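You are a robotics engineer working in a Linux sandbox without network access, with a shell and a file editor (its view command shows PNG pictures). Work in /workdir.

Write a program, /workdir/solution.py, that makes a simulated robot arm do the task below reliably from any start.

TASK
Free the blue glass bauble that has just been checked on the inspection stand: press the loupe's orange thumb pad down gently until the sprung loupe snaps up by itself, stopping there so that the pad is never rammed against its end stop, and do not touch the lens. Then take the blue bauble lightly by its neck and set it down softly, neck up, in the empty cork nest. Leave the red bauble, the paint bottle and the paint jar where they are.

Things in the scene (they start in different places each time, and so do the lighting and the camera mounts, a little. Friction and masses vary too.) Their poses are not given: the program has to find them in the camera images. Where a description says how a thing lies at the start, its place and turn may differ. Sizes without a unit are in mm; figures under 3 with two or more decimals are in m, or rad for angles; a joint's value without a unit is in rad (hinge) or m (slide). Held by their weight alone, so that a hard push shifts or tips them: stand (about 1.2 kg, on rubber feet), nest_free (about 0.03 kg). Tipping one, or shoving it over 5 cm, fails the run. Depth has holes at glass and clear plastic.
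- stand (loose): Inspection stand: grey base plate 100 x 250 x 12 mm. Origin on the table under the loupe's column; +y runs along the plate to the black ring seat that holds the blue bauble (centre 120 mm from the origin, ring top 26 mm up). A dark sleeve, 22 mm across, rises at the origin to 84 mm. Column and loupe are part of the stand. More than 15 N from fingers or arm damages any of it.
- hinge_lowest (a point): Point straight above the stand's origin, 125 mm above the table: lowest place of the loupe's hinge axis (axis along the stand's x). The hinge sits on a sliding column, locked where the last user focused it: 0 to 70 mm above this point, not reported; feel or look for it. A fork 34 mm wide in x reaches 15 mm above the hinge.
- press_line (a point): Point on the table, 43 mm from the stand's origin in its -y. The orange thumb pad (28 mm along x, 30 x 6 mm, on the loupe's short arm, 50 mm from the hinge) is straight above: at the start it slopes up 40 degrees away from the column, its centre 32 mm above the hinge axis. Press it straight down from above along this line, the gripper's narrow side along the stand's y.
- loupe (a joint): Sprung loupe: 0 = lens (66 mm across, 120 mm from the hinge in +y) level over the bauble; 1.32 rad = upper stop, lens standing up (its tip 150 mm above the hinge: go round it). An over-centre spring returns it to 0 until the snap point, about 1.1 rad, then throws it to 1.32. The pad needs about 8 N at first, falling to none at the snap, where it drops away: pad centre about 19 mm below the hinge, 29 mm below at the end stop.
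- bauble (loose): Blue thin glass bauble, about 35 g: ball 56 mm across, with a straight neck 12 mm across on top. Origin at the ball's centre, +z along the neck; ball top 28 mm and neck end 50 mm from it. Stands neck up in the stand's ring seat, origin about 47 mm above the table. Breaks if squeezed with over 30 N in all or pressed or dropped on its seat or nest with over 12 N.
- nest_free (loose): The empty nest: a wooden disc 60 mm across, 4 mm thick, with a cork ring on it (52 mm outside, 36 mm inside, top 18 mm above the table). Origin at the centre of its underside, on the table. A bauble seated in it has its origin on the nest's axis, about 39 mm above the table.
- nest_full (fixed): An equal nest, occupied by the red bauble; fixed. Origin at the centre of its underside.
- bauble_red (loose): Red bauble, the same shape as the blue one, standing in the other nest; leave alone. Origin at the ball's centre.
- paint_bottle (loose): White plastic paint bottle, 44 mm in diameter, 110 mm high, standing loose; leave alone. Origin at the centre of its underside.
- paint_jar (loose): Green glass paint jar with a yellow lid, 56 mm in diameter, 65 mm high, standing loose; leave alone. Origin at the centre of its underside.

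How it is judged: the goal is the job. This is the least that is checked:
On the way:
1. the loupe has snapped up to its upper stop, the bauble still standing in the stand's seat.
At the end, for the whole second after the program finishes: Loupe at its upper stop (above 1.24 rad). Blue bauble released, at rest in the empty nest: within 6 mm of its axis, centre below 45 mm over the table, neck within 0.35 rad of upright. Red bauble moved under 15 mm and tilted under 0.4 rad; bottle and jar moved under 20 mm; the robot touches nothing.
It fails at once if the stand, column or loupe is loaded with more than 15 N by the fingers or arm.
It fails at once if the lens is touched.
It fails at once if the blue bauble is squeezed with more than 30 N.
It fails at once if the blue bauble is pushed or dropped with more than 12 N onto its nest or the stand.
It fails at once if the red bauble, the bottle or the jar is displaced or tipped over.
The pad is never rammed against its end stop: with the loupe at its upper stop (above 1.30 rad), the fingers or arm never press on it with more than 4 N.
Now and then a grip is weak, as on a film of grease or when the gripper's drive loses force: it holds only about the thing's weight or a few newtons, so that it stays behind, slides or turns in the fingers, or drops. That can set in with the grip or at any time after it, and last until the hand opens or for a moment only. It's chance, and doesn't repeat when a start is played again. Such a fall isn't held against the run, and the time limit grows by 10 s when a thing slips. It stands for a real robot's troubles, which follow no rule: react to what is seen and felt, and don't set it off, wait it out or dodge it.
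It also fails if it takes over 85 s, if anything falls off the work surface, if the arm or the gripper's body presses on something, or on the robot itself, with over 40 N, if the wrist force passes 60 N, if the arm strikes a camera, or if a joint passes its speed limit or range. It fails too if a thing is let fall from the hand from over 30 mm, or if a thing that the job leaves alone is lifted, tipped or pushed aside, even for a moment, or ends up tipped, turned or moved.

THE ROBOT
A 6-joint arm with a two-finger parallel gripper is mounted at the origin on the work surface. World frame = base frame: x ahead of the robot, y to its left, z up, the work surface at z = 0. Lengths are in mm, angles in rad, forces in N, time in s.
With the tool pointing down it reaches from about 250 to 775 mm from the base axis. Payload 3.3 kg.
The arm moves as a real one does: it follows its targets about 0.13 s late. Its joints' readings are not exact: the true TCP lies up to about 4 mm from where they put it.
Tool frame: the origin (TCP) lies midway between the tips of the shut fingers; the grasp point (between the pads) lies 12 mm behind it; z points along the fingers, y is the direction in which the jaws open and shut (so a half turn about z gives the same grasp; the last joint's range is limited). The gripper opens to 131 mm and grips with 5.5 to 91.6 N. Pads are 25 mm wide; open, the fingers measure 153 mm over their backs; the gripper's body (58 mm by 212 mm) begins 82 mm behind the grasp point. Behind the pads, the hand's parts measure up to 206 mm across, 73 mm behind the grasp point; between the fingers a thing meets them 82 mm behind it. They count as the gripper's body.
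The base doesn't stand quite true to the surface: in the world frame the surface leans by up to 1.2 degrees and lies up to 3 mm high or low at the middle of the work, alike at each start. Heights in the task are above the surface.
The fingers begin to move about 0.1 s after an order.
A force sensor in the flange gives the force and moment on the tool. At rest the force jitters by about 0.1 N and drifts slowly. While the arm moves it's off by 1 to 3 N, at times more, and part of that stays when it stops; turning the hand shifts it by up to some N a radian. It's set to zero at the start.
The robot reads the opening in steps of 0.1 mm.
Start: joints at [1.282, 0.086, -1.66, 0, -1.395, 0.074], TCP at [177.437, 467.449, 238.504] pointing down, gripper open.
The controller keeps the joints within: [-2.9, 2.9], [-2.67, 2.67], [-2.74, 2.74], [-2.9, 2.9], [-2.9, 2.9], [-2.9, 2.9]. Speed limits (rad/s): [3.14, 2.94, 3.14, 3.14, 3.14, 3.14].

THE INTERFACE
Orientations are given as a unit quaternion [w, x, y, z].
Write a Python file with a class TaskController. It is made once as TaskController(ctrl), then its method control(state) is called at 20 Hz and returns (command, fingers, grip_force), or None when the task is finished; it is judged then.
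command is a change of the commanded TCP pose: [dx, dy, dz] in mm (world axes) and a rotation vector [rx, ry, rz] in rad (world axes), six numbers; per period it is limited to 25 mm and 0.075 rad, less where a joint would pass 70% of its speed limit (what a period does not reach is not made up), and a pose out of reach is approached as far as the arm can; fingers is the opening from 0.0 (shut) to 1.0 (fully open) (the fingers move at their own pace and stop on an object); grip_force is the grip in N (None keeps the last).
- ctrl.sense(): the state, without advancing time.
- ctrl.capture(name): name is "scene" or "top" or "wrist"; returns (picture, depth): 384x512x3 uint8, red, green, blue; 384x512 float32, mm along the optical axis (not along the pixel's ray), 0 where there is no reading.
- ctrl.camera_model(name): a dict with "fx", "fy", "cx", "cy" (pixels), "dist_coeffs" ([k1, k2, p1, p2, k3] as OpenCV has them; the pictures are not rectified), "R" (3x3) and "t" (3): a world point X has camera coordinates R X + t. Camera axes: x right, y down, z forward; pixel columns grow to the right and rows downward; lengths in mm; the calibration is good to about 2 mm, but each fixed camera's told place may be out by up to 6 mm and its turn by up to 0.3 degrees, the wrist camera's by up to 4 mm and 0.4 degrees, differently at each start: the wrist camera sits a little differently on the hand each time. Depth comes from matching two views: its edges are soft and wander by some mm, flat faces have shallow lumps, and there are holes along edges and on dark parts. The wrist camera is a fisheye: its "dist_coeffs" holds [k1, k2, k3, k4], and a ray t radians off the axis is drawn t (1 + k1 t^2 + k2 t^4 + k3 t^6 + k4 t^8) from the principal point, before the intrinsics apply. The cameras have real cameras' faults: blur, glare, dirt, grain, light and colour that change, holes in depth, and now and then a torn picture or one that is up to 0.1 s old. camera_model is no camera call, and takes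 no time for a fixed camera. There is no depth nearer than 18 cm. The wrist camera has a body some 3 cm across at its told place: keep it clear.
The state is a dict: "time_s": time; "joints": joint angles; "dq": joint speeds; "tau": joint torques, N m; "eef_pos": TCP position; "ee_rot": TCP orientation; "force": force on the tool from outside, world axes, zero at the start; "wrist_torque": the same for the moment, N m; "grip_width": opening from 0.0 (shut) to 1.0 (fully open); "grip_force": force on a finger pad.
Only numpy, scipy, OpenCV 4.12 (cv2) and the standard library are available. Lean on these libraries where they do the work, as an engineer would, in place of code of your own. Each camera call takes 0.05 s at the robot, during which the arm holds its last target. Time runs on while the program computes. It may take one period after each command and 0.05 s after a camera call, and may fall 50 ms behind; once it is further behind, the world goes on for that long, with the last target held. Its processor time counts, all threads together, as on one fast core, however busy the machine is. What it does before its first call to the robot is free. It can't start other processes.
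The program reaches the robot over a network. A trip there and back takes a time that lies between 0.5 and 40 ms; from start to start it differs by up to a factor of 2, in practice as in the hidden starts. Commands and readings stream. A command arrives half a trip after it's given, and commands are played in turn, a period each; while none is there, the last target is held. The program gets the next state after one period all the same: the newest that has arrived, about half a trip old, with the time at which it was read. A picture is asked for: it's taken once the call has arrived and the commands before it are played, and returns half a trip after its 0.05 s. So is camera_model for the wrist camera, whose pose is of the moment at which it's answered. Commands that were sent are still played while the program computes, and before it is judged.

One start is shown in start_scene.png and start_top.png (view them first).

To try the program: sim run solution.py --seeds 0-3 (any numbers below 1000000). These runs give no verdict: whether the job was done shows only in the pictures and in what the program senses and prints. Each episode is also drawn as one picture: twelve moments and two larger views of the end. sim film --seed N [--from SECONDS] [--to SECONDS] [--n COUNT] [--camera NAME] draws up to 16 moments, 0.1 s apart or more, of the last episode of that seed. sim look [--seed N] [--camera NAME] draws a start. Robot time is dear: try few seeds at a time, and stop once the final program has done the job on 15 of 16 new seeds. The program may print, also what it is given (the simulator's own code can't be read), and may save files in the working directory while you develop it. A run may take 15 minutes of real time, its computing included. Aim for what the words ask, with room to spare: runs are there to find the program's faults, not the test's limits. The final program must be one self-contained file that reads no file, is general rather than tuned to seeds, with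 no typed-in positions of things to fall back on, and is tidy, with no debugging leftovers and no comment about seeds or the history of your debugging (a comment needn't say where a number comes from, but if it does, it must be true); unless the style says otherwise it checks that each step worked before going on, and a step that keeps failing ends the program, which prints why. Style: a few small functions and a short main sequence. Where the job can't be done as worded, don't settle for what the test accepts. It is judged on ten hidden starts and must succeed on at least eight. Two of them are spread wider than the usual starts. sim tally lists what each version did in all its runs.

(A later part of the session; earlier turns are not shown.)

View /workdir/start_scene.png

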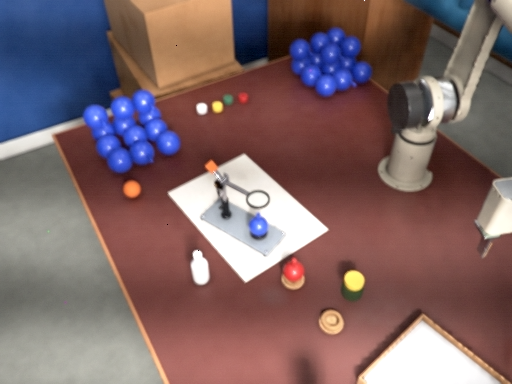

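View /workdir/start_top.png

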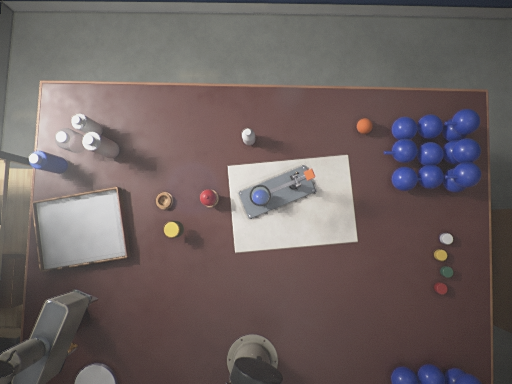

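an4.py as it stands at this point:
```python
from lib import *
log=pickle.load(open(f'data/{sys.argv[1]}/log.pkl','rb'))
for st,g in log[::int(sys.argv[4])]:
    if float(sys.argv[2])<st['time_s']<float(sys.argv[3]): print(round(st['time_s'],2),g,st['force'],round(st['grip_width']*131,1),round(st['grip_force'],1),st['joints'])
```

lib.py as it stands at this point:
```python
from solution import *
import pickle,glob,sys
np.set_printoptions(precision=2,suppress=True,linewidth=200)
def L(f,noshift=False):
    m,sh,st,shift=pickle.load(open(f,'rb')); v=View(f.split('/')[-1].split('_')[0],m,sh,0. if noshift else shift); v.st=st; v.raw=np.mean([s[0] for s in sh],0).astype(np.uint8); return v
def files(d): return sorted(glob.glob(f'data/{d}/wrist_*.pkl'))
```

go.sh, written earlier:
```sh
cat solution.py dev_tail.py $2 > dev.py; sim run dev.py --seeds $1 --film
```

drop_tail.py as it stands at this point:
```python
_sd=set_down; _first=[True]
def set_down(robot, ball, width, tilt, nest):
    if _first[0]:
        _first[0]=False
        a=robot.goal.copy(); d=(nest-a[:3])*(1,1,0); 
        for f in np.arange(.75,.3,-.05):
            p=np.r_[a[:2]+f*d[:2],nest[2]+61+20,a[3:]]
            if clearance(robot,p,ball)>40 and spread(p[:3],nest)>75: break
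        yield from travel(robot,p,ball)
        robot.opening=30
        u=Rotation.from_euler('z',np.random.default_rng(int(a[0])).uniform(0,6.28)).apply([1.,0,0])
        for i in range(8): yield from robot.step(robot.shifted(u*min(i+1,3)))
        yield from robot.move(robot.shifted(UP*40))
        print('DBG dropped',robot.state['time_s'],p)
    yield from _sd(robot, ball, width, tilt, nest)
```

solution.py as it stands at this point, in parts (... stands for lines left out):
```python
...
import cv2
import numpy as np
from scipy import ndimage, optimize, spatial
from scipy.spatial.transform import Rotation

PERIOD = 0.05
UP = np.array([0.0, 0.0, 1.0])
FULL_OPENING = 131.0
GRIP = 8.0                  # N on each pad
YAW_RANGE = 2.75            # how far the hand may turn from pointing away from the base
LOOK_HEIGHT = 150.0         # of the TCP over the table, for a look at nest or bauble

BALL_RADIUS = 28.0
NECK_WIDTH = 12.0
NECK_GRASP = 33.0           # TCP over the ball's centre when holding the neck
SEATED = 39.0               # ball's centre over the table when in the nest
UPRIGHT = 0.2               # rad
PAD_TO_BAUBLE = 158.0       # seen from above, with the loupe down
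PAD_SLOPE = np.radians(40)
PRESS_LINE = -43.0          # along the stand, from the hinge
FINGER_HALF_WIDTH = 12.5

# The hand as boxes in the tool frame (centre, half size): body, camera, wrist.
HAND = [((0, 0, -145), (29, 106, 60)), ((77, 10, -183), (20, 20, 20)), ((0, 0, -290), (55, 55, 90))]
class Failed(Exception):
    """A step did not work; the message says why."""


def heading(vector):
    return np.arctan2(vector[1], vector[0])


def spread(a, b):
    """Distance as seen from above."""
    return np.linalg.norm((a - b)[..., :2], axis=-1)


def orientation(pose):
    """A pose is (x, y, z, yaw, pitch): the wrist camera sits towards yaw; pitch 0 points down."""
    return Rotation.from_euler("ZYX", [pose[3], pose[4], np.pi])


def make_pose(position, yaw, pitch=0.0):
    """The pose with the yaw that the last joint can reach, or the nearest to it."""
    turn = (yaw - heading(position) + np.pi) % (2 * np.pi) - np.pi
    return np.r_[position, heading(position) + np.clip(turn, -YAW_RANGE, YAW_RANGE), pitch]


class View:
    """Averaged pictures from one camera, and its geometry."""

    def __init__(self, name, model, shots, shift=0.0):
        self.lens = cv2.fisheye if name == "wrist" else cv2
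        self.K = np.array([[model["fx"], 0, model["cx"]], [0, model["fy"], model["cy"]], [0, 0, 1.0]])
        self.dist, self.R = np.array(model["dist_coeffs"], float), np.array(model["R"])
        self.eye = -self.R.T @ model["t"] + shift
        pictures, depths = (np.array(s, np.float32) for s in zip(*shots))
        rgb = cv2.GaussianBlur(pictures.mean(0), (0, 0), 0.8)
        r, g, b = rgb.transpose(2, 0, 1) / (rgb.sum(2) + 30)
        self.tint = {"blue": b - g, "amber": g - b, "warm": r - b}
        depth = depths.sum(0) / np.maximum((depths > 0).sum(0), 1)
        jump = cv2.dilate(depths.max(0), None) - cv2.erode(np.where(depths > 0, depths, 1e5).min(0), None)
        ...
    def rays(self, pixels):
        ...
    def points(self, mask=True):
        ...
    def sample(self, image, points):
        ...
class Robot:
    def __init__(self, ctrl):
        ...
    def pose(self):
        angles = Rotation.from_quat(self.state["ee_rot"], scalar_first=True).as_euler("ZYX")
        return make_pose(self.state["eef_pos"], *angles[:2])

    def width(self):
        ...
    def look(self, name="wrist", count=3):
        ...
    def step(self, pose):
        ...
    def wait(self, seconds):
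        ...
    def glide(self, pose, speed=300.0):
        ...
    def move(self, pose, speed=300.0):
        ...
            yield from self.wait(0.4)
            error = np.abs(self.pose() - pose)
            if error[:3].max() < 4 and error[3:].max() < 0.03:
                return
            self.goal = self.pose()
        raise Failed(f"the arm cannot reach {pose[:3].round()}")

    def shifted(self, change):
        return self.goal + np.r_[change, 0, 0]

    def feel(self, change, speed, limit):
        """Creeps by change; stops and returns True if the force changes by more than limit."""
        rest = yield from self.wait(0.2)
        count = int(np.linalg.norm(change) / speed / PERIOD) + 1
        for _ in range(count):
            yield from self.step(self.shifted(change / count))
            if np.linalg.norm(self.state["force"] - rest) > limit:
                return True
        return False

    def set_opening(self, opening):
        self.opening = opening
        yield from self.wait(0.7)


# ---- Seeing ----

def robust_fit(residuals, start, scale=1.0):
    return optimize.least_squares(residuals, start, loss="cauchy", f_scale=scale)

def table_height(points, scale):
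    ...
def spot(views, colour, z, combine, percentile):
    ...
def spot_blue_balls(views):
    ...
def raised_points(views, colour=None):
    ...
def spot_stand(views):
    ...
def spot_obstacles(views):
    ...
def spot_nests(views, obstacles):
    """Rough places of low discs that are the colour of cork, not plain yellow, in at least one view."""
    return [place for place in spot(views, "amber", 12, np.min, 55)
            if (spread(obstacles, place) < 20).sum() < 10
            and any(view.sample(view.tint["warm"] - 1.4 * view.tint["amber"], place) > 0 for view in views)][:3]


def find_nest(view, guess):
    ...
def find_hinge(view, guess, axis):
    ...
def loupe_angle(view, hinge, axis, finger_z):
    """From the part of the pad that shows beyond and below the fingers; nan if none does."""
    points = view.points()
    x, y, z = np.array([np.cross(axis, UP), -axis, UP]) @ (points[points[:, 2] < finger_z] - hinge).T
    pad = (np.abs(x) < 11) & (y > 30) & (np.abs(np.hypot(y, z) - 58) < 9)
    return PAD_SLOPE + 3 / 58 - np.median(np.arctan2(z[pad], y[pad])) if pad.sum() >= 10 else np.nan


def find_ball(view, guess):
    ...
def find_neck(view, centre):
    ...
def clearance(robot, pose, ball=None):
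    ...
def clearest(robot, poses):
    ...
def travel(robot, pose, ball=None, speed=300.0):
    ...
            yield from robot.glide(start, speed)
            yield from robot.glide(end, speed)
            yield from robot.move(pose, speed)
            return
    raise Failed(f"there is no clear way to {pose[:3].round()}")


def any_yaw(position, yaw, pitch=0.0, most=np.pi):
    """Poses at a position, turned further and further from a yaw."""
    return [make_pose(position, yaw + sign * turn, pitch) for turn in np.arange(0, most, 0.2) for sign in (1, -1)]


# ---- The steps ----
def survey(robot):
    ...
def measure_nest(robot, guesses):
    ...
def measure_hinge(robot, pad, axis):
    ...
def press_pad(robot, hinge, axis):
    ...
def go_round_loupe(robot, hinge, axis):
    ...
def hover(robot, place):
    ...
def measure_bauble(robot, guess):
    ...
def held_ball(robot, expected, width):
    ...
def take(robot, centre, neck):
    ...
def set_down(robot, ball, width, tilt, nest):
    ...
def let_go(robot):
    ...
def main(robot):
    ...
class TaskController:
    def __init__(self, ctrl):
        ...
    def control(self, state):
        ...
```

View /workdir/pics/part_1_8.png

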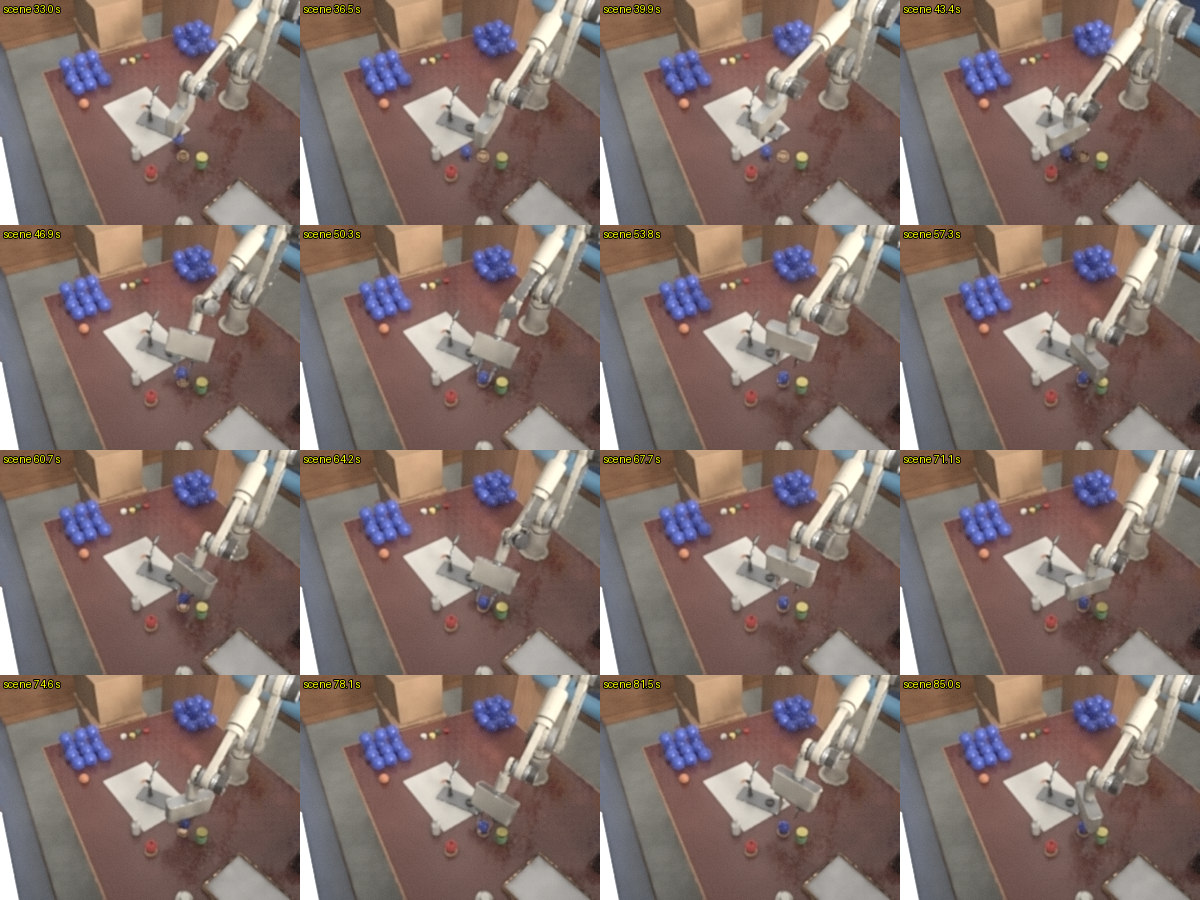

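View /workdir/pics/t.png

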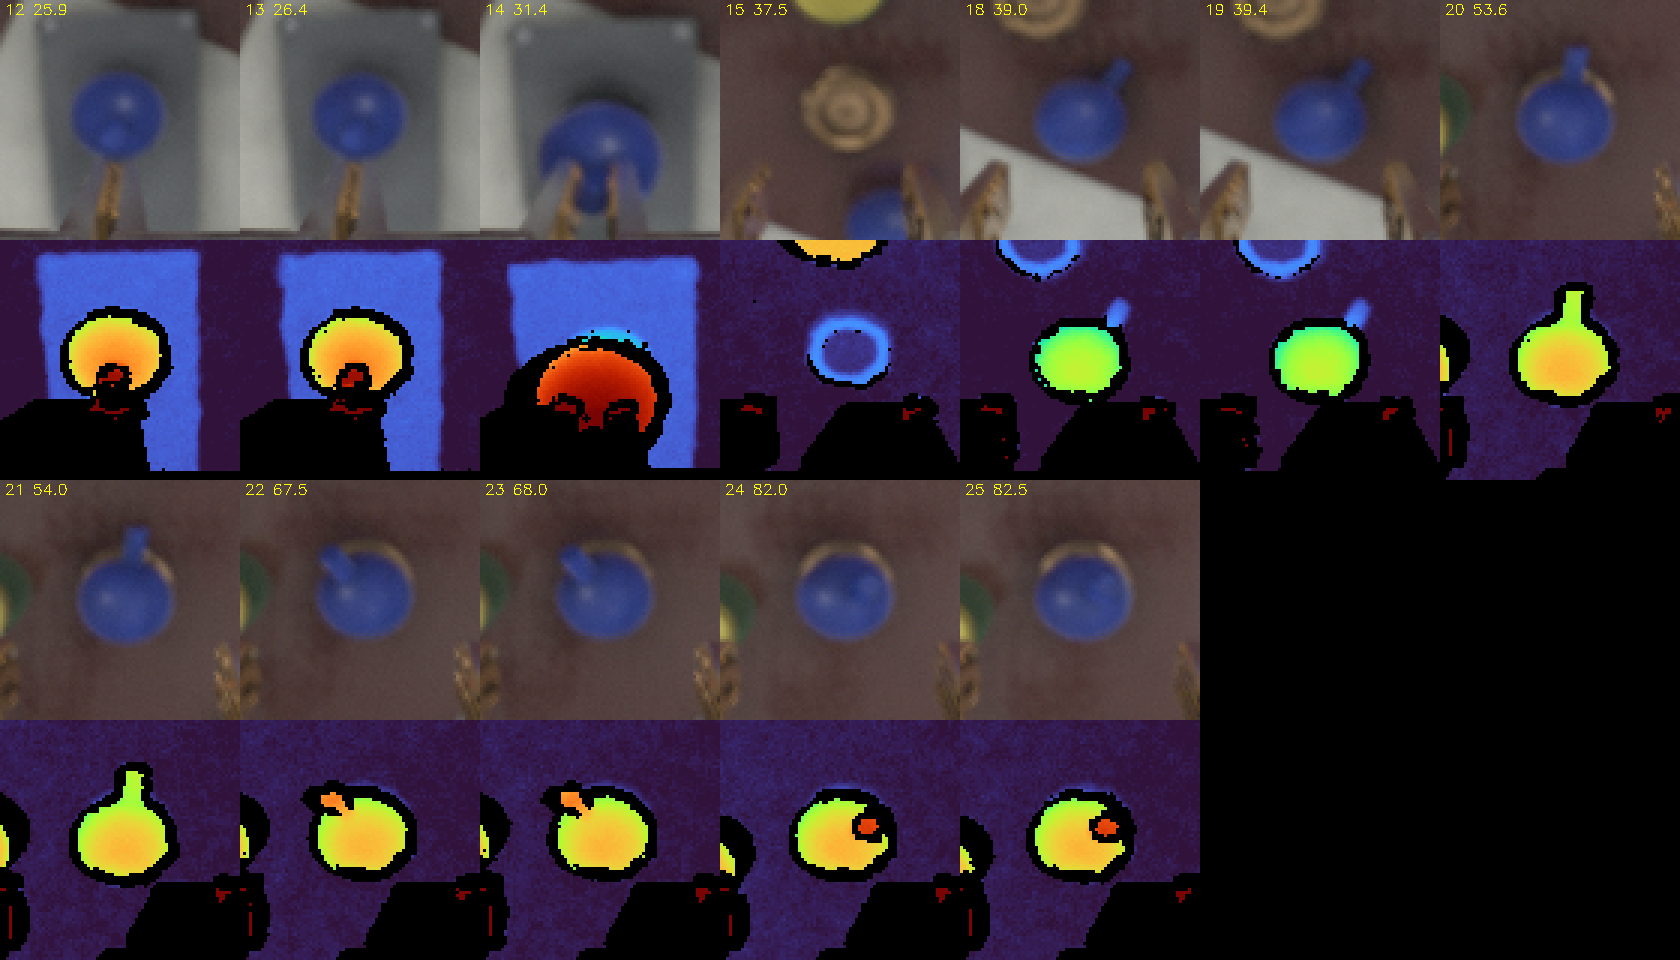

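```bash
cd /workdir; python3 - <<'E'
s=open('solution.py').read()
def rep(a,b,n=1):
    global s
    assert s.count(a)>=1,a
    s=s.replace(a,b)
rep('''FULL_OPENING = 131.0''','''POINT_DOWN = Rotation.from_euler("x", np.pi)
FULL_OPENING = 131.0''')
rep("UPRIGHT = 0.2               # rad","UPRIGHT = 0.22              # rad\nSNAPPED = 1.23              # rad, between the loupe's snap point and its stop")
a=s.index("def orientation"); b=s.index("class View")
s=s[:a]+'''def orientation(pose):
    """A pose is (x, y, z, yaw, pitch, roll). The wrist camera sits towards yaw; unpitched, the hand points down."""
    return Rotation.from_euler("ZYX", pose[3:]) * POINT_DOWN


def make_pose(position, yaw, pitch=0.0, roll=0.0):
    """The pose with the form of this yaw that the last joint can reach, or the nearest to it."""
    turn = (yaw - heading(position) + np.pi) % (2 * np.pi) - np.pi
    return np.r_[position, heading(position) + np.clip(turn, -YAW_RANGE, YAW_RANGE), pitch, roll]


def pose_of(position, rotation):
    return make_pose(position, *(rotation * POINT_DOWN).as_euler("ZYX"))


def shifted(pose, change):
    return pose + np.r_[change, 0, 0, 0]


'''+s[b:]
rep('''        angles = Rotation.from_quat(self.state["ee_rot"], scalar_first=True).as_euler("ZYX")
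        return make_pose(self.state["eef_pos"], *angles[:2])
''','''        return pose_of(self.state["eef_pos"], Rotation.from_quat(self.state["ee_rot"], scalar_first=True))
''')
a=s.index("    def shifted(self"); b=s.index("    def set_opening")
s=s[:a]+'''    def feel(self, change, speed, limit):
        """Creeps by change until the force stays changed by limit; returns where that began, or None."""
        rest = yield from self.wait(0.2)
        count = int(np.linalg.norm(change) / speed / PERIOD) + 1
        for _ in range(count):
            yield from self.step(shifted(self.goal, change / count))
            place = self.state["eef_pos"]
            if np.linalg.norm(self.state["force"] - rest) > limit:
                force = yield from self.wait(0.2)
                print("DBG feel", limit, force - rest)
                if np.linalg.norm(force - rest) > limit:
                    return place
        return None

'''+s[b:]
a=s.index("def any_yaw"); b=s.index("class TaskController")
s=s[:a]+'''def any_yaw(position, yaw, most=np.pi):
    """Poses at a position, turned further and further from a yaw."""
    return [make_pose(position, yaw + sign * turn) for turn in np.arange(0, most, 0.2) for sign in (1, -1)]


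def hover(robot, place):
    """Goes to where the wrist camera sees the place, clear of the fingers."""
    poses = any_yaw(np.r_[place[:2], LOOK_HEIGHT], robot.goal[3])
    yield from travel(robot, clearest(robot, [shifted(p, orientation(p).apply([-15, 0, 0])) for p in poses]))


# ---- The steps ----

def survey(robot):
    """Rough places of bauble, pad and nest; notes what else stands on the table."""
    views = [robot.look(name, 5) for name in ("top", "scene")]
    bauble, pad = spot_stand(views)
    obstacles = spot_obstacles(views)
    on_stand = np.min([spread(obstacles, place) for place in np.linspace(bauble, pad, 8)], axis=0) < 55
    others = obstacles[~on_stand & (spread(obstacles, robot.goal[:3]) > 150)]
    robot.obstacles = np.vstack([others, others + 12 * UP])     # thin tops are lost in the depth
    return bauble, pad, spot_nests(views, obstacles)


def measure_nest(robot, guesses):
    """Finds the nest from two sides: half the difference is the error in the wrist camera's place."""
    for guess in guesses * 2:
        places = []
        for yaw in (np.pi / 2, -np.pi / 2):
            yield from travel(robot, clearest(robot, [make_pose(np.r_[guess[:2], LOOK_HEIGHT], yaw)]))
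            places.append(find_nest(robot.look(), guess))
            if places[-1] is None:
                break
        else:
            nest = np.mean(places, axis=0)
            robot.camera_shift = orientation(robot.goal).inv().apply(nest - places[1]) * (1, 1, 0)
            return nest
        yield from robot.glide(shifted(robot.goal, 120 * UP))
    raise Failed("the empty nest was not found")


def measure_hinge(robot, pad, axis):
    """Looks down on the pad, with the wrist camera on the side away from the lens."""
    yield from robot.glide(np.r_[robot.goal[:2], pad[2] + 75, robot.goal[3:]])
    for offset in (20, 35, 10):
        yield from robot.move(make_pose(pad + 75 * UP + offset * axis, heading(-axis)), 400)
        hinge = find_hinge(robot.look(), pad, axis)
        if hinge is not None:
            return hinge
    raise Failed("the wrist camera does not see the thumb pad")


def touch_pad(robot, hinge, axis):
    """Lands the fingertips' outer edge on the pad's face, on the press line; returns the hinge as felt, or None.

    Centred on the line, the flat fingertips would meet the pad's top edge, where friction all but locks it.
    """
    face = -PRESS_LINE * np.tan(PAD_SLOPE) + 3 / np.cos(PAD_SLOPE)
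    landing = hinge + (PRESS_LINE + FINGER_HALF_WIDTH) * axis + face * UP
    yield from robot.move(make_pose(landing + 10 * UP, heading(-axis)), 150)
    contact = yield from robot.feel(-20 * UP, 6, 2.0)
    if contact is None:
        return None
    error = contact[2] - landing[2]
    print("DBG z_error", error)
    robot.camera_shift[2] -= error
    return hinge + error * UP


def press_pad(robot, hinge, axis):
    """Follows the pad onto the press line and down it, in the end by steps, until it is seen to drop away."""
    for height in (16, -4):
        target = hinge + PRESS_LINE * axis + height * UP
        if (yield from robot.feel(target - robot.goal[:3], 15, 6.0)) is not None:
            return
    start = yield from robot.wait(0.2)
    while robot.goal[2] > hinge[2] - 13.5:
        yield from robot.step(shifted(robot.goal, -UP))
        force = yield from robot.wait(0.25)
        angle = loupe_angle(robot.look(count=2), hinge, axis, robot.goal[2])
        print("DBG", round(robot.pose()[2] - hinge[2], 1), round(angle, 3), (force - start).round(1))
        if angle > SNAPPED or force[2] > start[2] + 2:
            return


def raise_loupe(robot, pad, axis):
    """Snaps the loupe up and returns its hinge."""
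    robot.opening = 0.0
    for _ in range(3):
        hinge = yield from measure_hinge(robot, pad, axis)
        hinge = yield from touch_pad(robot, hinge, axis)
        if hinge is not None:
            yield from press_pad(robot, hinge, axis)
            yield from robot.move(shifted(robot.goal, 45 * UP), 150)
            if any(loupe_angle(robot.look(), hinge, axis, robot.goal[2]) > SNAPPED for _ in range(3)):
                return hinge
    raise Failed("the loupe does not snap up")


def go_round_loupe(robot, hinge, axis):
    """Passes the raised lens on the base's side, turning the wrist camera away from it."""
    side = np.cross(axis, UP)
    side *= -np.sign(side @ hinge)
    x, y, z = np.mgrid[-35:36:14, -65:46:11, -130:151:14].reshape(3, -1, 1)
    robot.obstacles = np.vstack([robot.obstacles, hinge + x * side + y * axis + z * UP])
    above = hinge + 120 * UP
    yield from robot.glide(make_pose(above + PRESS_LINE * axis, heading(-axis)))
    yield from robot.glide(make_pose(above + 40 * axis + 130 * side, heading(-side)))
    yield from robot.glide(make_pose(above + 120 * axis, heading(axis)))


def measure_bauble(robot, guess):
    """The centre and neck direction of the bauble once it lies still, wherever it is."""
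    centre = neck = None
    for _ in range(25):
        if neck is None or spread(guess, robot.goal[:3]) > 45:
            yield from hover(robot, guess)
        view, last = robot.look(), centre
        centre = find_ball(view, guess)
        if centre is None:
            balls = spot_blue_balls([robot.look("top"), robot.look("scene")])
            guess, neck = min(balls, key=lambda ball: spread(ball, guess), default=guess), None
            continue
        guess, neck = centre, find_neck(view, centre)
        if last is not None and neck is not None and np.linalg.norm(centre - last) < 1:
            return centre, neck
        yield from robot.wait(0.2)
    raise Failed("the blue bauble was not found at rest")


def held_ball(robot, expected):
    """The ball's centre in the tool frame, or None if the fingers have lost it."""
    by_neck = expected[2] > 0
    if abs(robot.width() - (NECK_WIDTH if by_neck else 2 * BALL_RADIUS)) > 4:
        return None
    hand, tcp = orientation(robot.pose()), robot.pose()[:3]
    centre = find_ball(robot.look(), tcp + hand.apply(expected)) if by_neck else None   # else too near for depth
    return expected if centre is None else hand.inv().apply(centre - tcp)


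def take(robot, centre, neck):
    """Lifts the bauble by its neck, or by its ball if it has toppled; returns held_ball(), None if it slipped."""
    if tilt(neck) < UPRIGHT:
        ball, robot.opening = NECK_GRASP * UP, NECK_WIDTH + 20
        poses = any_yaw(centre + ball, robot.goal[3])
    else:
        ball, robot.opening = -8 * UP, 2 * BALL_RADIUS + 16
        poses = any_yaw(centre + ball, heading(neck), 0.5) + any_yaw(centre + ball, heading(-neck), 0.5)
    yield from travel(robot, shifted(clearest(robot, poses), 7 * UP), speed=150)
    if (yield from robot.feel(-7 * UP, 10, 3.0)) is not None:
        return None
    yield from robot.set_opening(0.0)
    if robot.state["grip_force"] < GRIP / 2:
        return None
    yield from robot.move(shifted(robot.goal, 20 * UP), 60)
    held = held_ball(robot, ball)
    print("DBG take", centre, neck, robot.width(), held)
    if held is not None and np.linalg.norm(held - ball) > 5:    # sliding out: put it back for a new grip
        yield from robot.feel(min(held[2] - ball[2] - 20, 0) * UP, 6, 1.5)
        return None
    return held


def righting_orientations(hand, neck, nest):
    """Orientations of the hand that turn a toppled bauble's neck up, wholly or in part.

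    The hand leans sideways as seen from the base: leaning towards it would straighten the wrist.
    """
    axis = np.cross(neck, UP) / np.sin(tilt(neck))
    sideways = np.r_[-1.7:-0.8:0.2, 0.9:1.8:0.2] + heading(nest) - heading(neck)
    turns = sorted(sideways, key=lambda turn: -np.cos(turn))
    return [Rotation.from_rotvec(turn * UP) * Rotation.from_rotvec(axis * tilt(neck) / np.ceil(tilt(neck) / most)) * hand
            for most in (1.08, 0.72) for turn in turns]


def set_down(robot, ball, neck, nest):
    """Carries the bauble low to the nest, and lowers it until it is felt to sit."""
    seat = nest + SEATED * UP
    if tilt(neck) < UPRIGHT:
        hands = [orientation(pose) for pose in any_yaw(seat, robot.goal[3])]
    else:
        hands = righting_orientations(orientation(robot.goal), neck, nest)
    pose = clearest(robot, [pose_of(seat - hand.apply(ball), hand) for hand in hands])
    yield from travel(robot, shifted(pose, 28 * UP), ball, 200)
    for gap in (6, 4):
        ball = held_ball(robot, ball)
        print("DBG held", robot.width(), ball)
        if ball is None:
            return
        yield from robot.move(np.r_[seat + gap * UP - orientation(pose).apply(ball), pose[3:]], 50)
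    touched = yield from robot.feel(-8 * UP, 4, 1.5)
    print("DBG touch", touched is not None, robot.pose()[:3] + orientation(pose).apply(ball) - seat)


def let_go(robot):
    yield from robot.set_opening(robot.width() + 16)
    yield from robot.glide(np.r_[robot.goal[:2], max(robot.goal[2], LOOK_HEIGHT), robot.goal[3:]], 200)


def nest_bauble(robot, bauble, nest):
    """Moves the bauble until it is seen upright in the nest."""
    for _ in range(8):
        bauble, neck = yield from measure_bauble(robot, bauble)
        print("DBG bauble", robot.state["time_s"], bauble - nest, neck, tilt(neck))
        if np.linalg.norm(bauble - nest - SEATED * UP) < 5 and tilt(neck) < UPRIGHT:
            return
        ball = yield from take(robot, bauble, neck)
        if ball is None:
            yield from let_go(robot)
            continue
        yield from set_down(robot, ball, neck, nest)
        yield from let_go(robot)
        yield from hover(robot, nest)
        empty = find_nest(robot.look(), nest)       # a falling bauble may have knocked it
        nest = nest if empty is None else empty
        bauble = nest + SEATED * UP
    raise Failed("the bauble does not come to stand in the nest")


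def main(robot):
    bauble, pad, nests = survey(robot)
    axis = (bauble - pad) * (1, 1, 0) / spread(bauble, pad)
    nest = yield from measure_nest(robot, nests)
    hinge = yield from raise_loupe(robot, pad, axis)
    nest[2] -= robot.camera_shift[2]    # touching the pad has corrected the camera's height since
    print("DBG", bauble, pad, nests, nest, hinge, robot.camera_shift)
    yield from go_round_loupe(robot, hinge, axis)
    yield from nest_bauble(robot, bauble, nest)


'''+s[b:]
rep('''def spread(a, b):''','''def tilt(direction):
    return np.arccos(direction[2])


def spread(a, b):''')
rep("points[points[:, 2] < finger_z]","points[points[:, 2] < finger_z - 4]")
open('solution.py','w').write(s)
E
cat > drop_tail.py <<'E'
_sd=set_down; _first=[True]
def set_down(robot, ball, neck, nest):
    if _first[0]:
        _first[0]=False
        a=robot.goal.copy(); d=(nest-a[:3])*(1,1,0); 
        for f in np.arange(.75,.3,-.05):
            p=np.r_[a[:2]+f*d[:2],nest[2]+61+25,a[3:]]
            if clearance(robot,p,ball)>40 and spread(p[:3],nest)>75: break
        yield from travel(robot,p,ball)
        robot.opening=20
        u=Rotation.from_euler('z',np.random.default_rng(int(a[0])).uniform(0,6.28)).apply([1.,0,0])
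        for i in range(6): yield from robot.step(shifted(robot.goal,u*min(i+1,3)))
        yield from robot.glide(shifted(robot.goal,UP*40))
        print('DBG dropped',robot.state['time_s'],p)
    yield from _sd(robot, ball, neck, nest)
E
sh go.sh 9-10 drop_tail.py | grep -v "DBG -[4-7]"
```

```text
seed 9: ran (66.88 s, 0.79 s of it while the program computed)
  peaks (forces smoothed over 0.04 s; joint_speed as a share of its limit): {'wrist_N': 4.86, 'joint_speed': 0.43}
  printed:
    /workdir/data/r22922
    DBG spot blue [118.]
    DBG pad 102 [ 9.7  10.48  8.85]
    DBG spot amber [62. 48. 43.  7.]
    DBG feel 2.0 [-0.94 -0.19  3.99]
    DBG z_error -2.7504120506258403
    DBG -8.7 1.091 [-1.2 -0.6 -0.9]
    DBG -9.7 1.194 [-1.3 -0.4 -1. ]
    DBG -10.7 1.34 [-1.6 -0.4 -1. ]
    DBG [500. -65.  45.] [ 567.94 -217.5   150.63] [array([ 375., -610.,   12.]), array([565., 245.,  12.])] [566.46 242.53   1.27] [ 555.69 -180.01  123.61] [-1.45 -2.12  2.75]
    DBG bauble 38.5083 [ -64.97 -315.11   44.33] [-0.02 -0.01  1.  ] 0.01917379461626219
    DBG take [501.49 -72.59  45.61] [-0.02 -0.01  1.  ] 11.665970422320477 [-0.61  0.28 33.39]
    DBG dropped 46.0833 [550.22 163.75  87.27   1.99   0.     0.  ]
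    DBG held 20.032474462570512 None
    DBG spot blue [50.]
    DBG bauble 52.2083 [-16.52 -78.13  26.41] [-0.01 -0.01  1.  ] 0.012365221850958457
    DBG take [550.21 163.95  27.65] [-0.01 -0.01  1.  ] 11.665970422320477 [-0.34  0.19 33.28]
    DBG held 11.665970422320477 [-0.4   0.4  33.17]
    DBG held 11.665970422320477 [-0.55 -0.13 33.55]
    DBG feel 1.5 [ 0.07 -0.92  3.9 ]
    DBG touch True [ 0.35  0.31 -0.17]
    DBG bauble 65.35 [ 0.47 -0.97 38.58] [-0.01 -0.07  1.  ] 0.06711466458994281
seed 10: ran (66.18 s, 0.53 s of it while the program computed)
  peaks (forces smoothed over 0.04 s; joint_speed as a share of its limit): {'wrist_N': 4.71, 'joint_speed': 0.42}
  printed:
    /workdir/data/r18873
    DBG spot blue [85.]
    DBG pad 109 [ 6.67  7.62 10.45]
    DBG spot amber [78. 77. 54.]
    DBG feel 2.0 [-0.59  0.72  4.03]
    DBG z_error 1.2709263253500183
    DBG -8.6 1.305 [-0.3 -0.7 -1.2]
    DBG [ 545. -200.   45.] [ 444.36 -327.22  175.98] [array([665., 275.,  12.])] [669.34 268.43  -0.19] [ 473.08 -299.52  150.05] [ 1.58  2.92 -1.27]
    DBG bauble 28.4417 [-122.59 -475.42   43.53] [-0.01  0.02  1.  ] 0.018278800292879233
    DBG bauble 34.1917 [-122.71 -475.37   43.66] [-0.01  0.03  1.  ] 0.029152370864127964
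    DBG take [ 546.62 -206.94   43.47] [-0.01  0.03  1.  ] 11.665970422320477 [-0.32  0.43 32.65]
    DBG dropped 42.0417 [620.25  78.28  85.81   0.9    0.     0.  ]
    DBG held 20.032474462570512 None
    DBG spot blue [56.]
    DBG bauble 50.2583 [ -49.49 -189.05   26.1 ] [-0.01  0.01  1.  ] 0.015323114975071437
    DBG take [620.43  78.42  25.9 ] [-0.01  0.01  1.  ] 11.665970422320477 [-0.12  0.26 32.61]
    DBG held 11.665970422320477 [-0.18  0.07 33.06]
    DBG held 11.665970422320477 [-0.17  0.07 33.07]
    DBG feel 1.5 [-0.57 -0.28  3.69]
    DBG touch True [0.16 0.48 0.72]
    DBG bauble 64.7083 [-0.55 -0.31 39.02] [-0.05 -0.    1.  ] 0.05435671700039599
seed 9 drawn, picture: /workdir/pics/film_23_9.png
seed 10 drawn, picture: /workdir/pics/film_23_10.png
2 run
```

```bash
cd /workdir; python3 an4.py r18873 30 39 3 | cut -c1-110; cat > tc3.py <<'E'
from lib import *
for d in sorted(glob.glob('data/r*')):
    V=[L(f'{d}/top_00.pkl'),L(f'{d}/scene_01.pkl')]; o=spot_obstacles(V); P=raised_points(V)
    print(d)
    for p in spot(V,'amber',12,np.min,55)[:4]:
        print('   ',p,(spread(o,p)<20).sum(),[(round(float(v.sample(v.tint['warm']-v.tint['amber'],p)),3),round(float(v.sample(v.tint['amber'],p)),3)) for v in V])
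E
python3 tc3.py
```

```text
30.07 [ 546.75 -206.99   83.34    0.9     0.      0.  ] [0.17 0.3  0.23] 32.1 0.0 [-0.3   0.42 -1.6   0.   -1.
30.22 [ 546.75 -206.99   83.34    0.9     0.      0.  ] [0.14 0.52 0.36] 32.1 0.0 [-0.3   0.42 -1.6   0.   -1.
30.37 [ 546.75 -206.99   82.84    0.9     0.      0.  ] [0.33 0.84 0.18] 32.1 0.0 [-0.3   0.42 -1.61  0.   -1.
30.52 [ 546.75 -206.99   81.34    0.9     0.      0.  ] [0.24 0.75 0.39] 32.1 0.0 [-0.3   0.42 -1.61  0.   -1.
30.67 [ 546.75 -206.99   79.84    0.9     0.      0.  ] [0.38 0.98 0.16] 32.1 0.0 [-0.3   0.42 -1.61  0.   -1.
30.82 [ 546.75 -206.99   78.34    0.9     0.      0.  ] [0.12 0.73 0.65] 32.1 0.0 [-0.3   0.42 -1.61  0.   -1.
30.97 [ 546.75 -206.99   76.84    0.9     0.      0.  ] [0.25 0.57 0.54] 32.1 0.0 [-0.3   0.42 -1.61  0.   -1.
31.12 [ 546.75 -206.99   76.34    0.9     0.      0.  ] [0.2  1.09 0.24] 32.1 0.0 [-0.3   0.42 -1.61  0.   -1.
31.27 [ 546.75 -206.99   76.34    0.9     0.      0.  ] [0.16 0.66 1.  ] 11.7 8.0 [-0.3   0.42 -1.61  0.   -1.
31.42 [ 546.75 -206.99   76.34    0.9     0.      0.  ] [0.43 0.51 1.01] 11.7 8.0 [-0.3   0.42 -1.61  0.   -1.
31.57 [ 546.75 -206.99   76.34    0.9     0.      0.  ] [-0.16  0.78  0.39] 11.9 2.1 [-0.3   0.42 -1.61  0.   
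31.72 [ 546.75 -206.99   76.34    0.9     0.      0.  ] [-0.33  0.7   0.4 ] 11.9 2.0 [-0.3   0.42 -1.61  0.   
31.87 [ 546.75 -206.99   76.34    0.9     0.      0.  ] [ 0.55  0.75 -0.03] 15.7 0.0 [-0.3   0.42 -1.61  0.   
32.02 [ 546.75 -206.99   76.34    0.9     0.      0.  ] [0.01 0.52 0.41] 27.3 0.0 [-0.3   0.42 -1.61  0.   -1.
32.17 [ 546.75 -206.99   76.34    0.9     0.      0.  ] [0.05 0.76 0.26] 27.9 0.0 [-0.3   0.42 -1.61  0.   -1.
32.32 [ 546.75 -206.99   76.34    0.9     0.      0.  ] [0.26 0.61 0.17] 27.9 0.0 [-0.3   0.42 -1.61  0.   -1.
32.47 [ 546.75 -206.99   77.6     0.9     0.      0.  ] [0.21 0.53 0.13] 27.9 0.0 [-0.3   0.42 -1.61  0.   -1.
32.62 [ 546.75 -206.99   94.76    0.9     0.      0.  ] [ 0.28 -0.11 -1.28] 27.9 0.0 [-0.3   0.42 -1.61  0.   
32.77 [ 546.75 -206.99  122.7     0.9     0.      0.  ] [-0.75  1.17 -1.66] 27.9 0.0 [-0.3   0.4  -1.6   0.   
32.92 [ 546.75 -206.99  145.07    0.9     0.      0.  ] [ 1.52 -0.14  0.36] 27.9 0.0 [-0.3   0.38 -1.57  0.   
33.07 [ 546.39 -207.43  150.      0.9     0.      0.  ] [-0.13  0.75 -0.17] 27.9 0.0 [-0.3   0.36 -1.55  0.   
33.22 [ 542.1  -212.87  150.      0.9     0.      0.  ] [ 0.    1.57 -0.33] 27.9 0.0 [-0.3   0.35 -1.54  0.   
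33.37 [ 537.8 -218.3  150.     0.9    0.     0. ] [0.12 1.25 0.74] 27.9 0.0 [-0.31  0.35 -1.54  0.   -1.25 -1.
33.52 [ 537.44 -218.75  150.      0.9     0.      0.  ] [0.12 0.76 0.28] 27.9 0.0 [-0.32  0.34 -1.55  0.   -1.
33.67 [ 537.44 -218.75  150.      0.9     0.      0.  ] [ 0.81  0.51 -0.01] 27.9 0.0 [-0.32  0.34 -1.55  0.   
33.82 [ 537.44 -218.75  150.      0.9     0.      0.  ] [ 0.65  0.64 -0.14] 27.9 0.0 [-0.32  0.34 -1.55  0.   
34.14 [ 537.44 -218.75  150.      0.9     0.      0.  ] [0.72 0.39 0.05] 27.9 0.0 [-0.32  0.34 -1.55  0.   -1.
34.47 [ 538.79 -217.02  150.      0.9     0.      0.  ] [ 0.65  0.55 -0.06] 27.9 0.0 [-0.32  0.34 -1.55  0.   
34.62 [ 543.79 -210.59  150.      0.9     0.      0.  ] [0.3  0.5  0.23] 31.8 0.0 [-0.32  0.34 -1.55  0.   -1.
34.77 [ 546.62 -206.94  150.      0.9     0.      0.  ] [0.61 0.94 0.42] 31.9 0.0 [-0.31  0.34 -1.55  0.   -1.
34.92 [ 546.62 -206.94  142.74    0.9     0.      0.  ] [-0.41  0.94  0.36] 32.1 0.0 [-0.3   0.35 -1.54  0.   
35.07 [ 546.62 -206.94  124.14    0.9     0.      0.  ] [0.21 0.73 1.29] 32.1 0.0 [-0.3   0.36 -1.54  0.   -1.
35.22 [ 546.62 -206.94  102.31    0.9     0.      0.  ] [-0.46  0.82  0.9 ] 32.1 0.0 [-0.3   0.38 -1.57  0.   
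35.37 [ 546.62 -206.94   86.77    0.9     0.      0.  ] [ 0.48  1.27 -0.05] 32.1 0.0 [-0.3   0.4  -1.59  0.   
35.52 [ 546.62 -206.94   83.47    0.9     0.      0.  ] [ 0.63  1.05 -0.99] 32.1 0.0 [-0.3   0.41 -1.6   0.   
35.67 [ 546.62 -206.94   83.47    0.9     0.      0.  ] [0.29 0.81 0.26] 32.1 0.0 [-0.3   0.42 -1.6   0.   -1.
35.82 [ 546.62 -206.94   83.47    0.9     0.      0.  ] [0.29 0.49 0.36] 32.1 0.0 [-0.3   0.42 -1.6   0.   -1.
35.97 [ 546.62 -206.94   83.47    0.9     0.      0.  ] [0.12 0.53 0.28] 32.1 0.0 [-0.3   0.42 -1.6   0.   -1.
36.12 [ 546.62 -206.94   82.97    0.9     0.      0.  ] [0.3  0.39 0.31] 32.1 0.0 [-0.3   0.42 -1.61  0.   -1.
36.27 [ 546.62 -206.94   81.47    0.9     0.      0.  ] [-0.16  0.51  0.27] 32.1 0.0 [-0.3   0.42 -1.61  0.   
36.42 [ 546.62 -206.94   79.97    0.9     0.      0.  ] [0.79 0.18 0.33] 32.1 0.0 [-0.3   0.42 -1.61  0.   -1.
36.57 [ 546.62 -206.94   78.47    0.9     0.      0.  ] [-0.03  0.65  0.07] 32.1 0.0 [-0.3   0.42 -1.61  0.   
36.72 [ 546.62 -206.94   76.97    0.9     0.      0.  ] [-0.01  0.06  0.23] 32.1 0.0 [-0.3   0.42 -1.61  0.   
36.87 [ 546.62 -206.94   76.47    0.9     0.      0.  ] [0.34 0.52 0.36] 32.1 0.0 [-0.3   0.42 -1.61  0.   -1.
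37.02 [ 546.62 -206.94   76.47    0.9     0.      0.  ] [0.31 0.48 1.  ] 11.7 8.0 [-0.3   0.42 -1.61  0.   -1.
37.17 [ 546.62 -206.94   76.47    0.9     0.      0.  ] [0.01 0.54 1.04] 11.7 8.0 [-0.3   0.42 -1.61  0.   -1.
37.32 [ 546.62 -206.94   76.47    0.9     0.      0.  ] [-0.1   0.44  0.82] 11.7 8.0 [-0.3   0.42 -1.61  0.   
37.47 [ 546.62 -206.94   76.47    0.9     0.      0.  ] [0.07 0.44 1.  ] 11.7 8.0 [-0.3   0.42 -1.61  0.   -1.
37.62 [ 546.62 -206.94   79.93    0.9     0.      0.  ] [0.42 0.54 1.28] 11.7 8.0 [-0.3   0.42 -1.61  0.   -1.
37.77 [ 546.62 -206.94   87.9     0.9     0.      0.  ] [ 0.85  0.91 -0.3 ] 11.7 8.0 [-0.3   0.42 -1.61  0.   
37.92 [ 546.62 -206.94   94.89    0.9     0.      0.  ] [ 0.24  0.7  -0.99] 11.7 8.0 [-0.3   0.41 -1.6   0.   
38.07 [ 546.62 -206.94   96.47    0.9     0.      0.  ] [-0.29  0.89 -0.29] 11.7 8.0 [-0.3   0.4  -1.6   0.   
38.22 [ 546.62 -206.94   96.47    0.9     0.      0.  ] [ 0.08  0.49 -0.65] 11.7 8.0 [-0.3   0.4  -1.59  0.   
38.37 [ 546.62 -206.94   96.47    0.9     0.      0.  ] [ 0.16  0.26 -0.67] 11.7 8.0 [-0.3   0.4  -1.59  0.   
38.69 [ 546.62 -206.94   98.67    0.9     0.      0.  ] [ 0.13  0.37 -0.97] 11.7 8.0 [-0.3   0.4  -1.59  0.   
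38.84 [ 546.62 -206.94  106.84    0.9     0.      0.  ] [-0.53  0.66 -0.69] 11.7 8.0 [-0.3   0.4  -1.59  0.   
38.99 [ 546.62 -206.94  111.47    0.9     0.      0.  ] [-0.17  1.28 -0.18] 11.7 8.0 [-0.3   0.39 -1.58  0.   
data/r18873
DBG spot amber [78. 77. 54.]
    [ 365. -615.   12.] 0 [(0.005, 0.171), (0.002, 0.172)]
    [415. 295.  12.] 84 [(0.004, 0.148), (-0.008, 0.181)]
    [665. 275.  12.] 0 [(0.077, 0.078), (0.083, 0.085)]
data/r22432
DBG spot amber [75. 63. 51. 10.]
    [485. 350.  12.] 74 [(0.047, 0.149), (-0.11, 0.149)]
    [ 365. -615.   12.] 0 [(0.052, 0.172), (0.019, 0.164)]
    [430. 270.  12.] 0 [(0.065, 0.073), (0.073, 0.071)]
    [ 310. -635.   12.] 0 [(-0.087, 0.06), (-0.085, 0.058)]
data/r22922
DBG spot amber [62. 48. 43.  7.]
    [ 375. -610.   12.] 0 [(0.024, 0.153), (0.078, 0.189)]
    [450. 265.  12.] 86 [(0.001, 0.101), (0.039, 0.134)]
    [565. 245.  12.] 0 [(0.02, 0.063), (0.103, 0.087)]
    [ 320. -635.   12.] 0 [(-0.099, 0.056), (-0.098, 0.073)]
data/r26223
DBG spot amber [54. 52. 37.  9.]
    [540. 290.  12.] 83 [(0.023, 0.162), (0.001, 0.114)]
    [ 370. -615.   12.] 0 [(0.024, 0.174), (0.018, 0.16)]
    [425. 235.  12.] 0 [(0.078, 0.08), (0.065, 0.064)]
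    [ 315. -635.   12.] 0 [(-0.083, 0.051), (-0.08, 0.031)]
data/r34611
DBG spot amber [70. 59. 19. 14.]
    [ 365. -620.   12.] 0 [(0.014, 0.171), (0.001, 0.171)]
    [410. 255.  12.] 70 [(0.021, 0.138), (-0.095, 0.125)]
    [500. 280.  12.] 0 [(0.044, 0.033), (0.083, 0.071)]
    [ 310. -640.   12.] 0 [(-0.087, 0.052), (-0.091, 0.071)]
data/r35106
DBG spot amber [61. 46. 42.]
    [ 370. -615.   12.] 0 [(0.021, 0.15), (0.06, 0.2)]
    [480. 230.  12.] 0 [(0.032, 0.038), (0.087, 0.097)]
    [445. 310.  12.] 73 [(0.006, 0.117), (0.007, 0.164)]
data/r390
DBG spot amber [74. 65. 44.]
    [395. 310.  12.] 88 [(0.044, 0.158), (-0.054, 0.144)]
    [ 370. -615.   12.] 0 [(0.048, 0.168), (0.002, 0.187)]
    [630. 265.  12.] 0 [(0.077, 0.088), (0.096, 0.096)]
data/r39754
DBG spot amber [77. 65. 48.]
    [435. 275.  12.] 74 [(0.026, 0.166), (-0.083, 0.159)]
    [ 370. -625.   12.] 0 [(0.019, 0.179), (0.0, 0.128)]
    [485. 195.  12.] 0 [(0.074, 0.07), (0.097, 0.088)]
data/r42128
DBG spot amber [83. 68. 49.]
    [425. 290.  12.] 80 [(0.05, 0.145), (-0.057, 0.155)]
    [ 370. -625.   12.] 0 [(0.052, 0.167), (0.014, 0.195)]
    [515. 330.  12.] 0 [(0.066, 0.07), (0.102, 0.097)]
data/r48388
DBG spot amber [57. 51. 46.]
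    [ 370. -610.   12.] 0 [(0.004, 0.166), (0.011, 0.171)]
    [400. 295.  12.] 86 [(0.001, 0.14), (0.011, 0.193)]
    [485. 250.  12.] 0 [(0.049, 0.055), (0.071, 0.09)]
data/r50484
DBG spot amber [76. 50. 40.  7.]
    [ 370. -620.   12.] 0 [(0.026, 0.176), (0.019, 0.199)]
    [445. 315.  12.] 68 [(0.004, 0.145), (0.035, 0.16)]
    [450. 140.  12.] 0 [(0.07, 0.065), (0.088, 0.063)]
    [ 315. -645.   12.] 0 [(-0.1, 0.052), (-0.082, 0.073)]
```

```bash
cd /workdir; python3 - <<'E'
s=open('solution.py').read()
def rep(a,b,n=1):
    global s
    assert s.count(a)>=1,a
    s=s.replace(a,b)
rep('- 1.4 * view.tint','- 1.7 * view.tint')
rep('''    on_stand = np.min([spread(obstacles, place) for place in np.linspace(bauble, pad, 8)], axis=0) < 55
    others = obstacles[~on_stand & (spread(obstacles, robot.goal[:3]) > 150)]
''','''    others = obstacles[spread(obstacles, robot.goal[:3]) > 150]     # than the hand
''')
rep('''    x, y, z = np.mgrid[-35:36:14, -65:46:11, -130:151:14].reshape(3, -1, 1)
    robot.obstacles = np.vstack([robot.obstacles, hinge + x * side + y * axis + z * UP])
''','')
rep('''def go_round_loupe(''','''def note_raised_loupe(robot, hinge, axis):
    """Among the obstacles, a box round column and raised loupe replaces what was seen on the stand."""
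    side = np.cross(axis, UP)
    x, y = np.array([side, axis]) @ (robot.obstacles - hinge).T
    on_stand = (np.abs(x) < 55) & (y > -90) & (y < 170)
    x, y, z = np.mgrid[-35:36:14, -65:46:11, -130:151:14].reshape(3, -1, 1)
    robot.obstacles = np.vstack([robot.obstacles[~on_stand], hinge + x * side + y * axis + z * UP])


def go_round_loupe(''')
rep('''    yield from go_round_loupe(robot''','''    note_raised_loupe(robot, hinge, axis)
    yield from go_round_loupe(robot''')
rep('''"""Rough places of bauble, pad and nest; notes what else stands on the table."""''','''"""Rough places of bauble, pad and nest; notes all that stands on the table."""''')
open('solution.py','w').write(s)
t=open('drop_tail.py').read()
t=t.replace("        yield from travel(robot,p,ball)\n","        p[4]=np.random.default_rng(int(a[1]**2)).choice([-.6,.6]); p[2]-=8\n        yield from travel(robot,p,ball)\n").replace("glide(shifted(robot.goal,UP*40))","glide(shifted(robot.goal,UP*40)*[1,1,1,1,0,0])")
open('drop_tail.py','w').write(t)
E
sh go.sh 11-13 drop_tail.py | grep -v "DBG -[4-7]"
```

```text
seed 11: ran (75.88 s, 0.37 s of it while the program computed)
  peaks (forces smoothed over 0.04 s; joint_speed as a share of its limit): {'wrist_N': 4.51, 'joint_speed': 0.55}
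  printed:
    /workdir/data/r7279
    DBG spot blue [97.]
    DBG pad 93 [ 7.09 10.44  7.82]
    DBG spot amber [56. 24. 15.]
    DBG feel 2.0 [-0.41  0.3   4.55]
    DBG z_error 1.2620682678996786
    DBG -8.6 1.146 [-0.5 -0.7 -1.6]
    DBG -9.6 1.312 [-0.1 -0.7 -1.5]
    DBG [ 435. -170.   45.] [ 326.81 -284.95  218.57] [array([550., 365.,  12.])] [558.07 364.05   2.02] [ 358.64 -257.25  188.86] [ 3.2  -2.31 -1.26]
    DBG bauble 32.9583 [-122.31 -528.4    43.16] [-0.   -0.03  1.  ] 0.03269471922451287
    DBG take [ 435.76 -164.35   45.18] [-0.   -0.03  1.  ] 11.665970422320477 [-0.85 -0.14 32.86]
    DBG dropped 48.8083 [527.49 231.95  80.02   0.82  -0.6    0.  ]
    DBG held 20.032474462570512 None
    DBG spot blue [110.]
    DBG bauble 55.6333 [ -21.08 -122.24   26.8 ] [-0.42 -0.38  0.82] 0.6029002084235973
    DBG take [537.31 241.08  28.88] [-0.42 -0.38  0.82] 55.383899984753775 [-0. -0. -8.]
    DBG held 55.383899984753775 [-0. -0. -8.]
    DBG held 55.383899984753775 [-0. -0. -8.]
    DBG feel 1.5 [-0.78 -0.46  1.04]
    DBG feel 1.5 [-0.82 -0.4   1.02]
    DBG feel 1.5 [-0.85 -0.44  1.06]
    DBG feel 1.5 [-0.88 -0.45  1.08]
    DBG feel 1.5 [-0.94 -0.35  1.25]
    DBG touch True [ 0.06  0.25 -0.6 ]
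    DBG bauble 74.4 [-0.61  0.78 39.07] [0.1 0.  1. ] 0.09907901427066668
seed 12: ran (74.18 s, 0.38 s of it while the program computed)
  peaks (forces smoothed over 0.04 s; joint_speed as a share of its limit): {'wrist_N': 4.72, 'joint_speed': 0.62}
  printed:
    /workdir/data/r20598
    DBG spot blue [112.]
    DBG pad 121 [ 6.66  8.82 11.28]
    DBG spot amber [77. 52. 44.  6.  6.]
    DBG feel 2.0 [-0.55  0.46  4.63]
    DBG z_error -2.9944227961219383
    DBG -8.6 1.313 [-0.2 -0.4 -1.7]
    DBG [530. -80.  45.] [ 438.81 -212.71  213.78] [array([475., 350.,  12.]), array([280., 620.,  12.]), array([570.,  15.,  12.])] [476.09 346.94   2.27] [ 462.55 -182.92  184.56] [-2.12  0.14  2.99]
    DBG bauble 32.225 [  55.51 -430.86   42.45] [ 0.01 -0.03  1.  ] 0.028253807396717505
    DBG take [531.6  -83.92  44.72] [ 0.01 -0.03  1.  ] 11.665970422320477 [-2.16 -0.18 32.66]
    DBG dropped 46.4083 [501.07 153.06  80.27   0.98  -0.6    0.  ]
    DBG held 20.032474462570512 None
    DBG spot blue [151.]
    DBG bauble 54.5667 [  33.03 -180.5    25.48] [-0.32 -0.41  0.85] 0.5490026795820132
    DBG take [508.8  166.01  27.69] [-0.32 -0.41  0.85] 55.383899984753775 [-0. -0. -8.]
    DBG held 55.383899984753775 [-0. -0. -8.]
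    DBG held 55.383899984753775 [-0. -0. -8.]
    DBG feel 1.5 [ 0.32 -1.87  2.81]
    DBG touch True [0.23 0.04 1.14]
    DBG bauble 72.6667 [ 0.28  1.35 38.95] [ 0.11 -0.05  0.99] 0.12175590909308051
seed 13: ran (58.43 s, 0.43 s of it while the program computed)
  peaks (forces smoothed over 0.04 s; joint_speed as a share of its limit): {'wrist_N': 4.87, 'joint_speed': 0.42}
  printed:
    /workdir/data/r4437
    DBG spot blue [111.]
    DBG pad 111 [9.8  8.85 9.97]
    DBG spot amber [63. 29. 23. 17.]
    DBG feel 2.0 [-0.76  0.21  4.28]
    DBG z_error -4.577834911481574
    DBG -8.6 1.152 [-0.3 -0.7 -1.4]
    DBG -9.7 1.333 [-0.4 -0.9 -1.4]
    DBG [575.  25.  45.] [ 550.8  -141.79  215.26] [array([475., 370.,  12.])] [470.72 365.18   3.11] [ 563.69 -104.04  185.79] [-1.5  -2.87  4.58]
    DBG bauble 28.525 [ 105.94 -349.59   42.4 ] [-0.03 -0.01  1.  ] 0.03166818889931772
    DBG take [576.65  15.59  45.51] [-0.03 -0.01  1.  ] 11.665970422320477 [-0.4   0.13 33.34]
    DBG dropped 35.85 [513.09 225.34  81.11   1.43   0.6    0.  ]
    DBG held 20.032474462570512 None
    DBG spot blue [163.]
    DBG bauble 42.9417 [  40.28 -153.48   25.1 ] [0.03 0.43 0.9 ] 0.44550451665444823
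    DBG take [512.02 211.54  28.38] [0.03 0.43 0.9 ] 55.383899984753775 [-0. -0. -8.]
    DBG held 55.383899984753775 [-0. -0. -8.]
    DBG held 55.383899984753775 [-0. -0. -8.]
    DBG feel 1.5 [-0.69 -1.65  4.27]
    DBG touch True [ 0.26  0.26 -0.27]
    DBG bauble 56.975 [-0.36 -0.9  38.11] [-0.04 -0.01  1.  ] 0.03983535551192168
seed 11 drawn, picture: /workdir/pics/film_26_11.png
seed 12 drawn, picture: /workdir/pics/film_26_12.png
seed 13 drawn, picture: /workdir/pics/film_26_13.png
3 run
```

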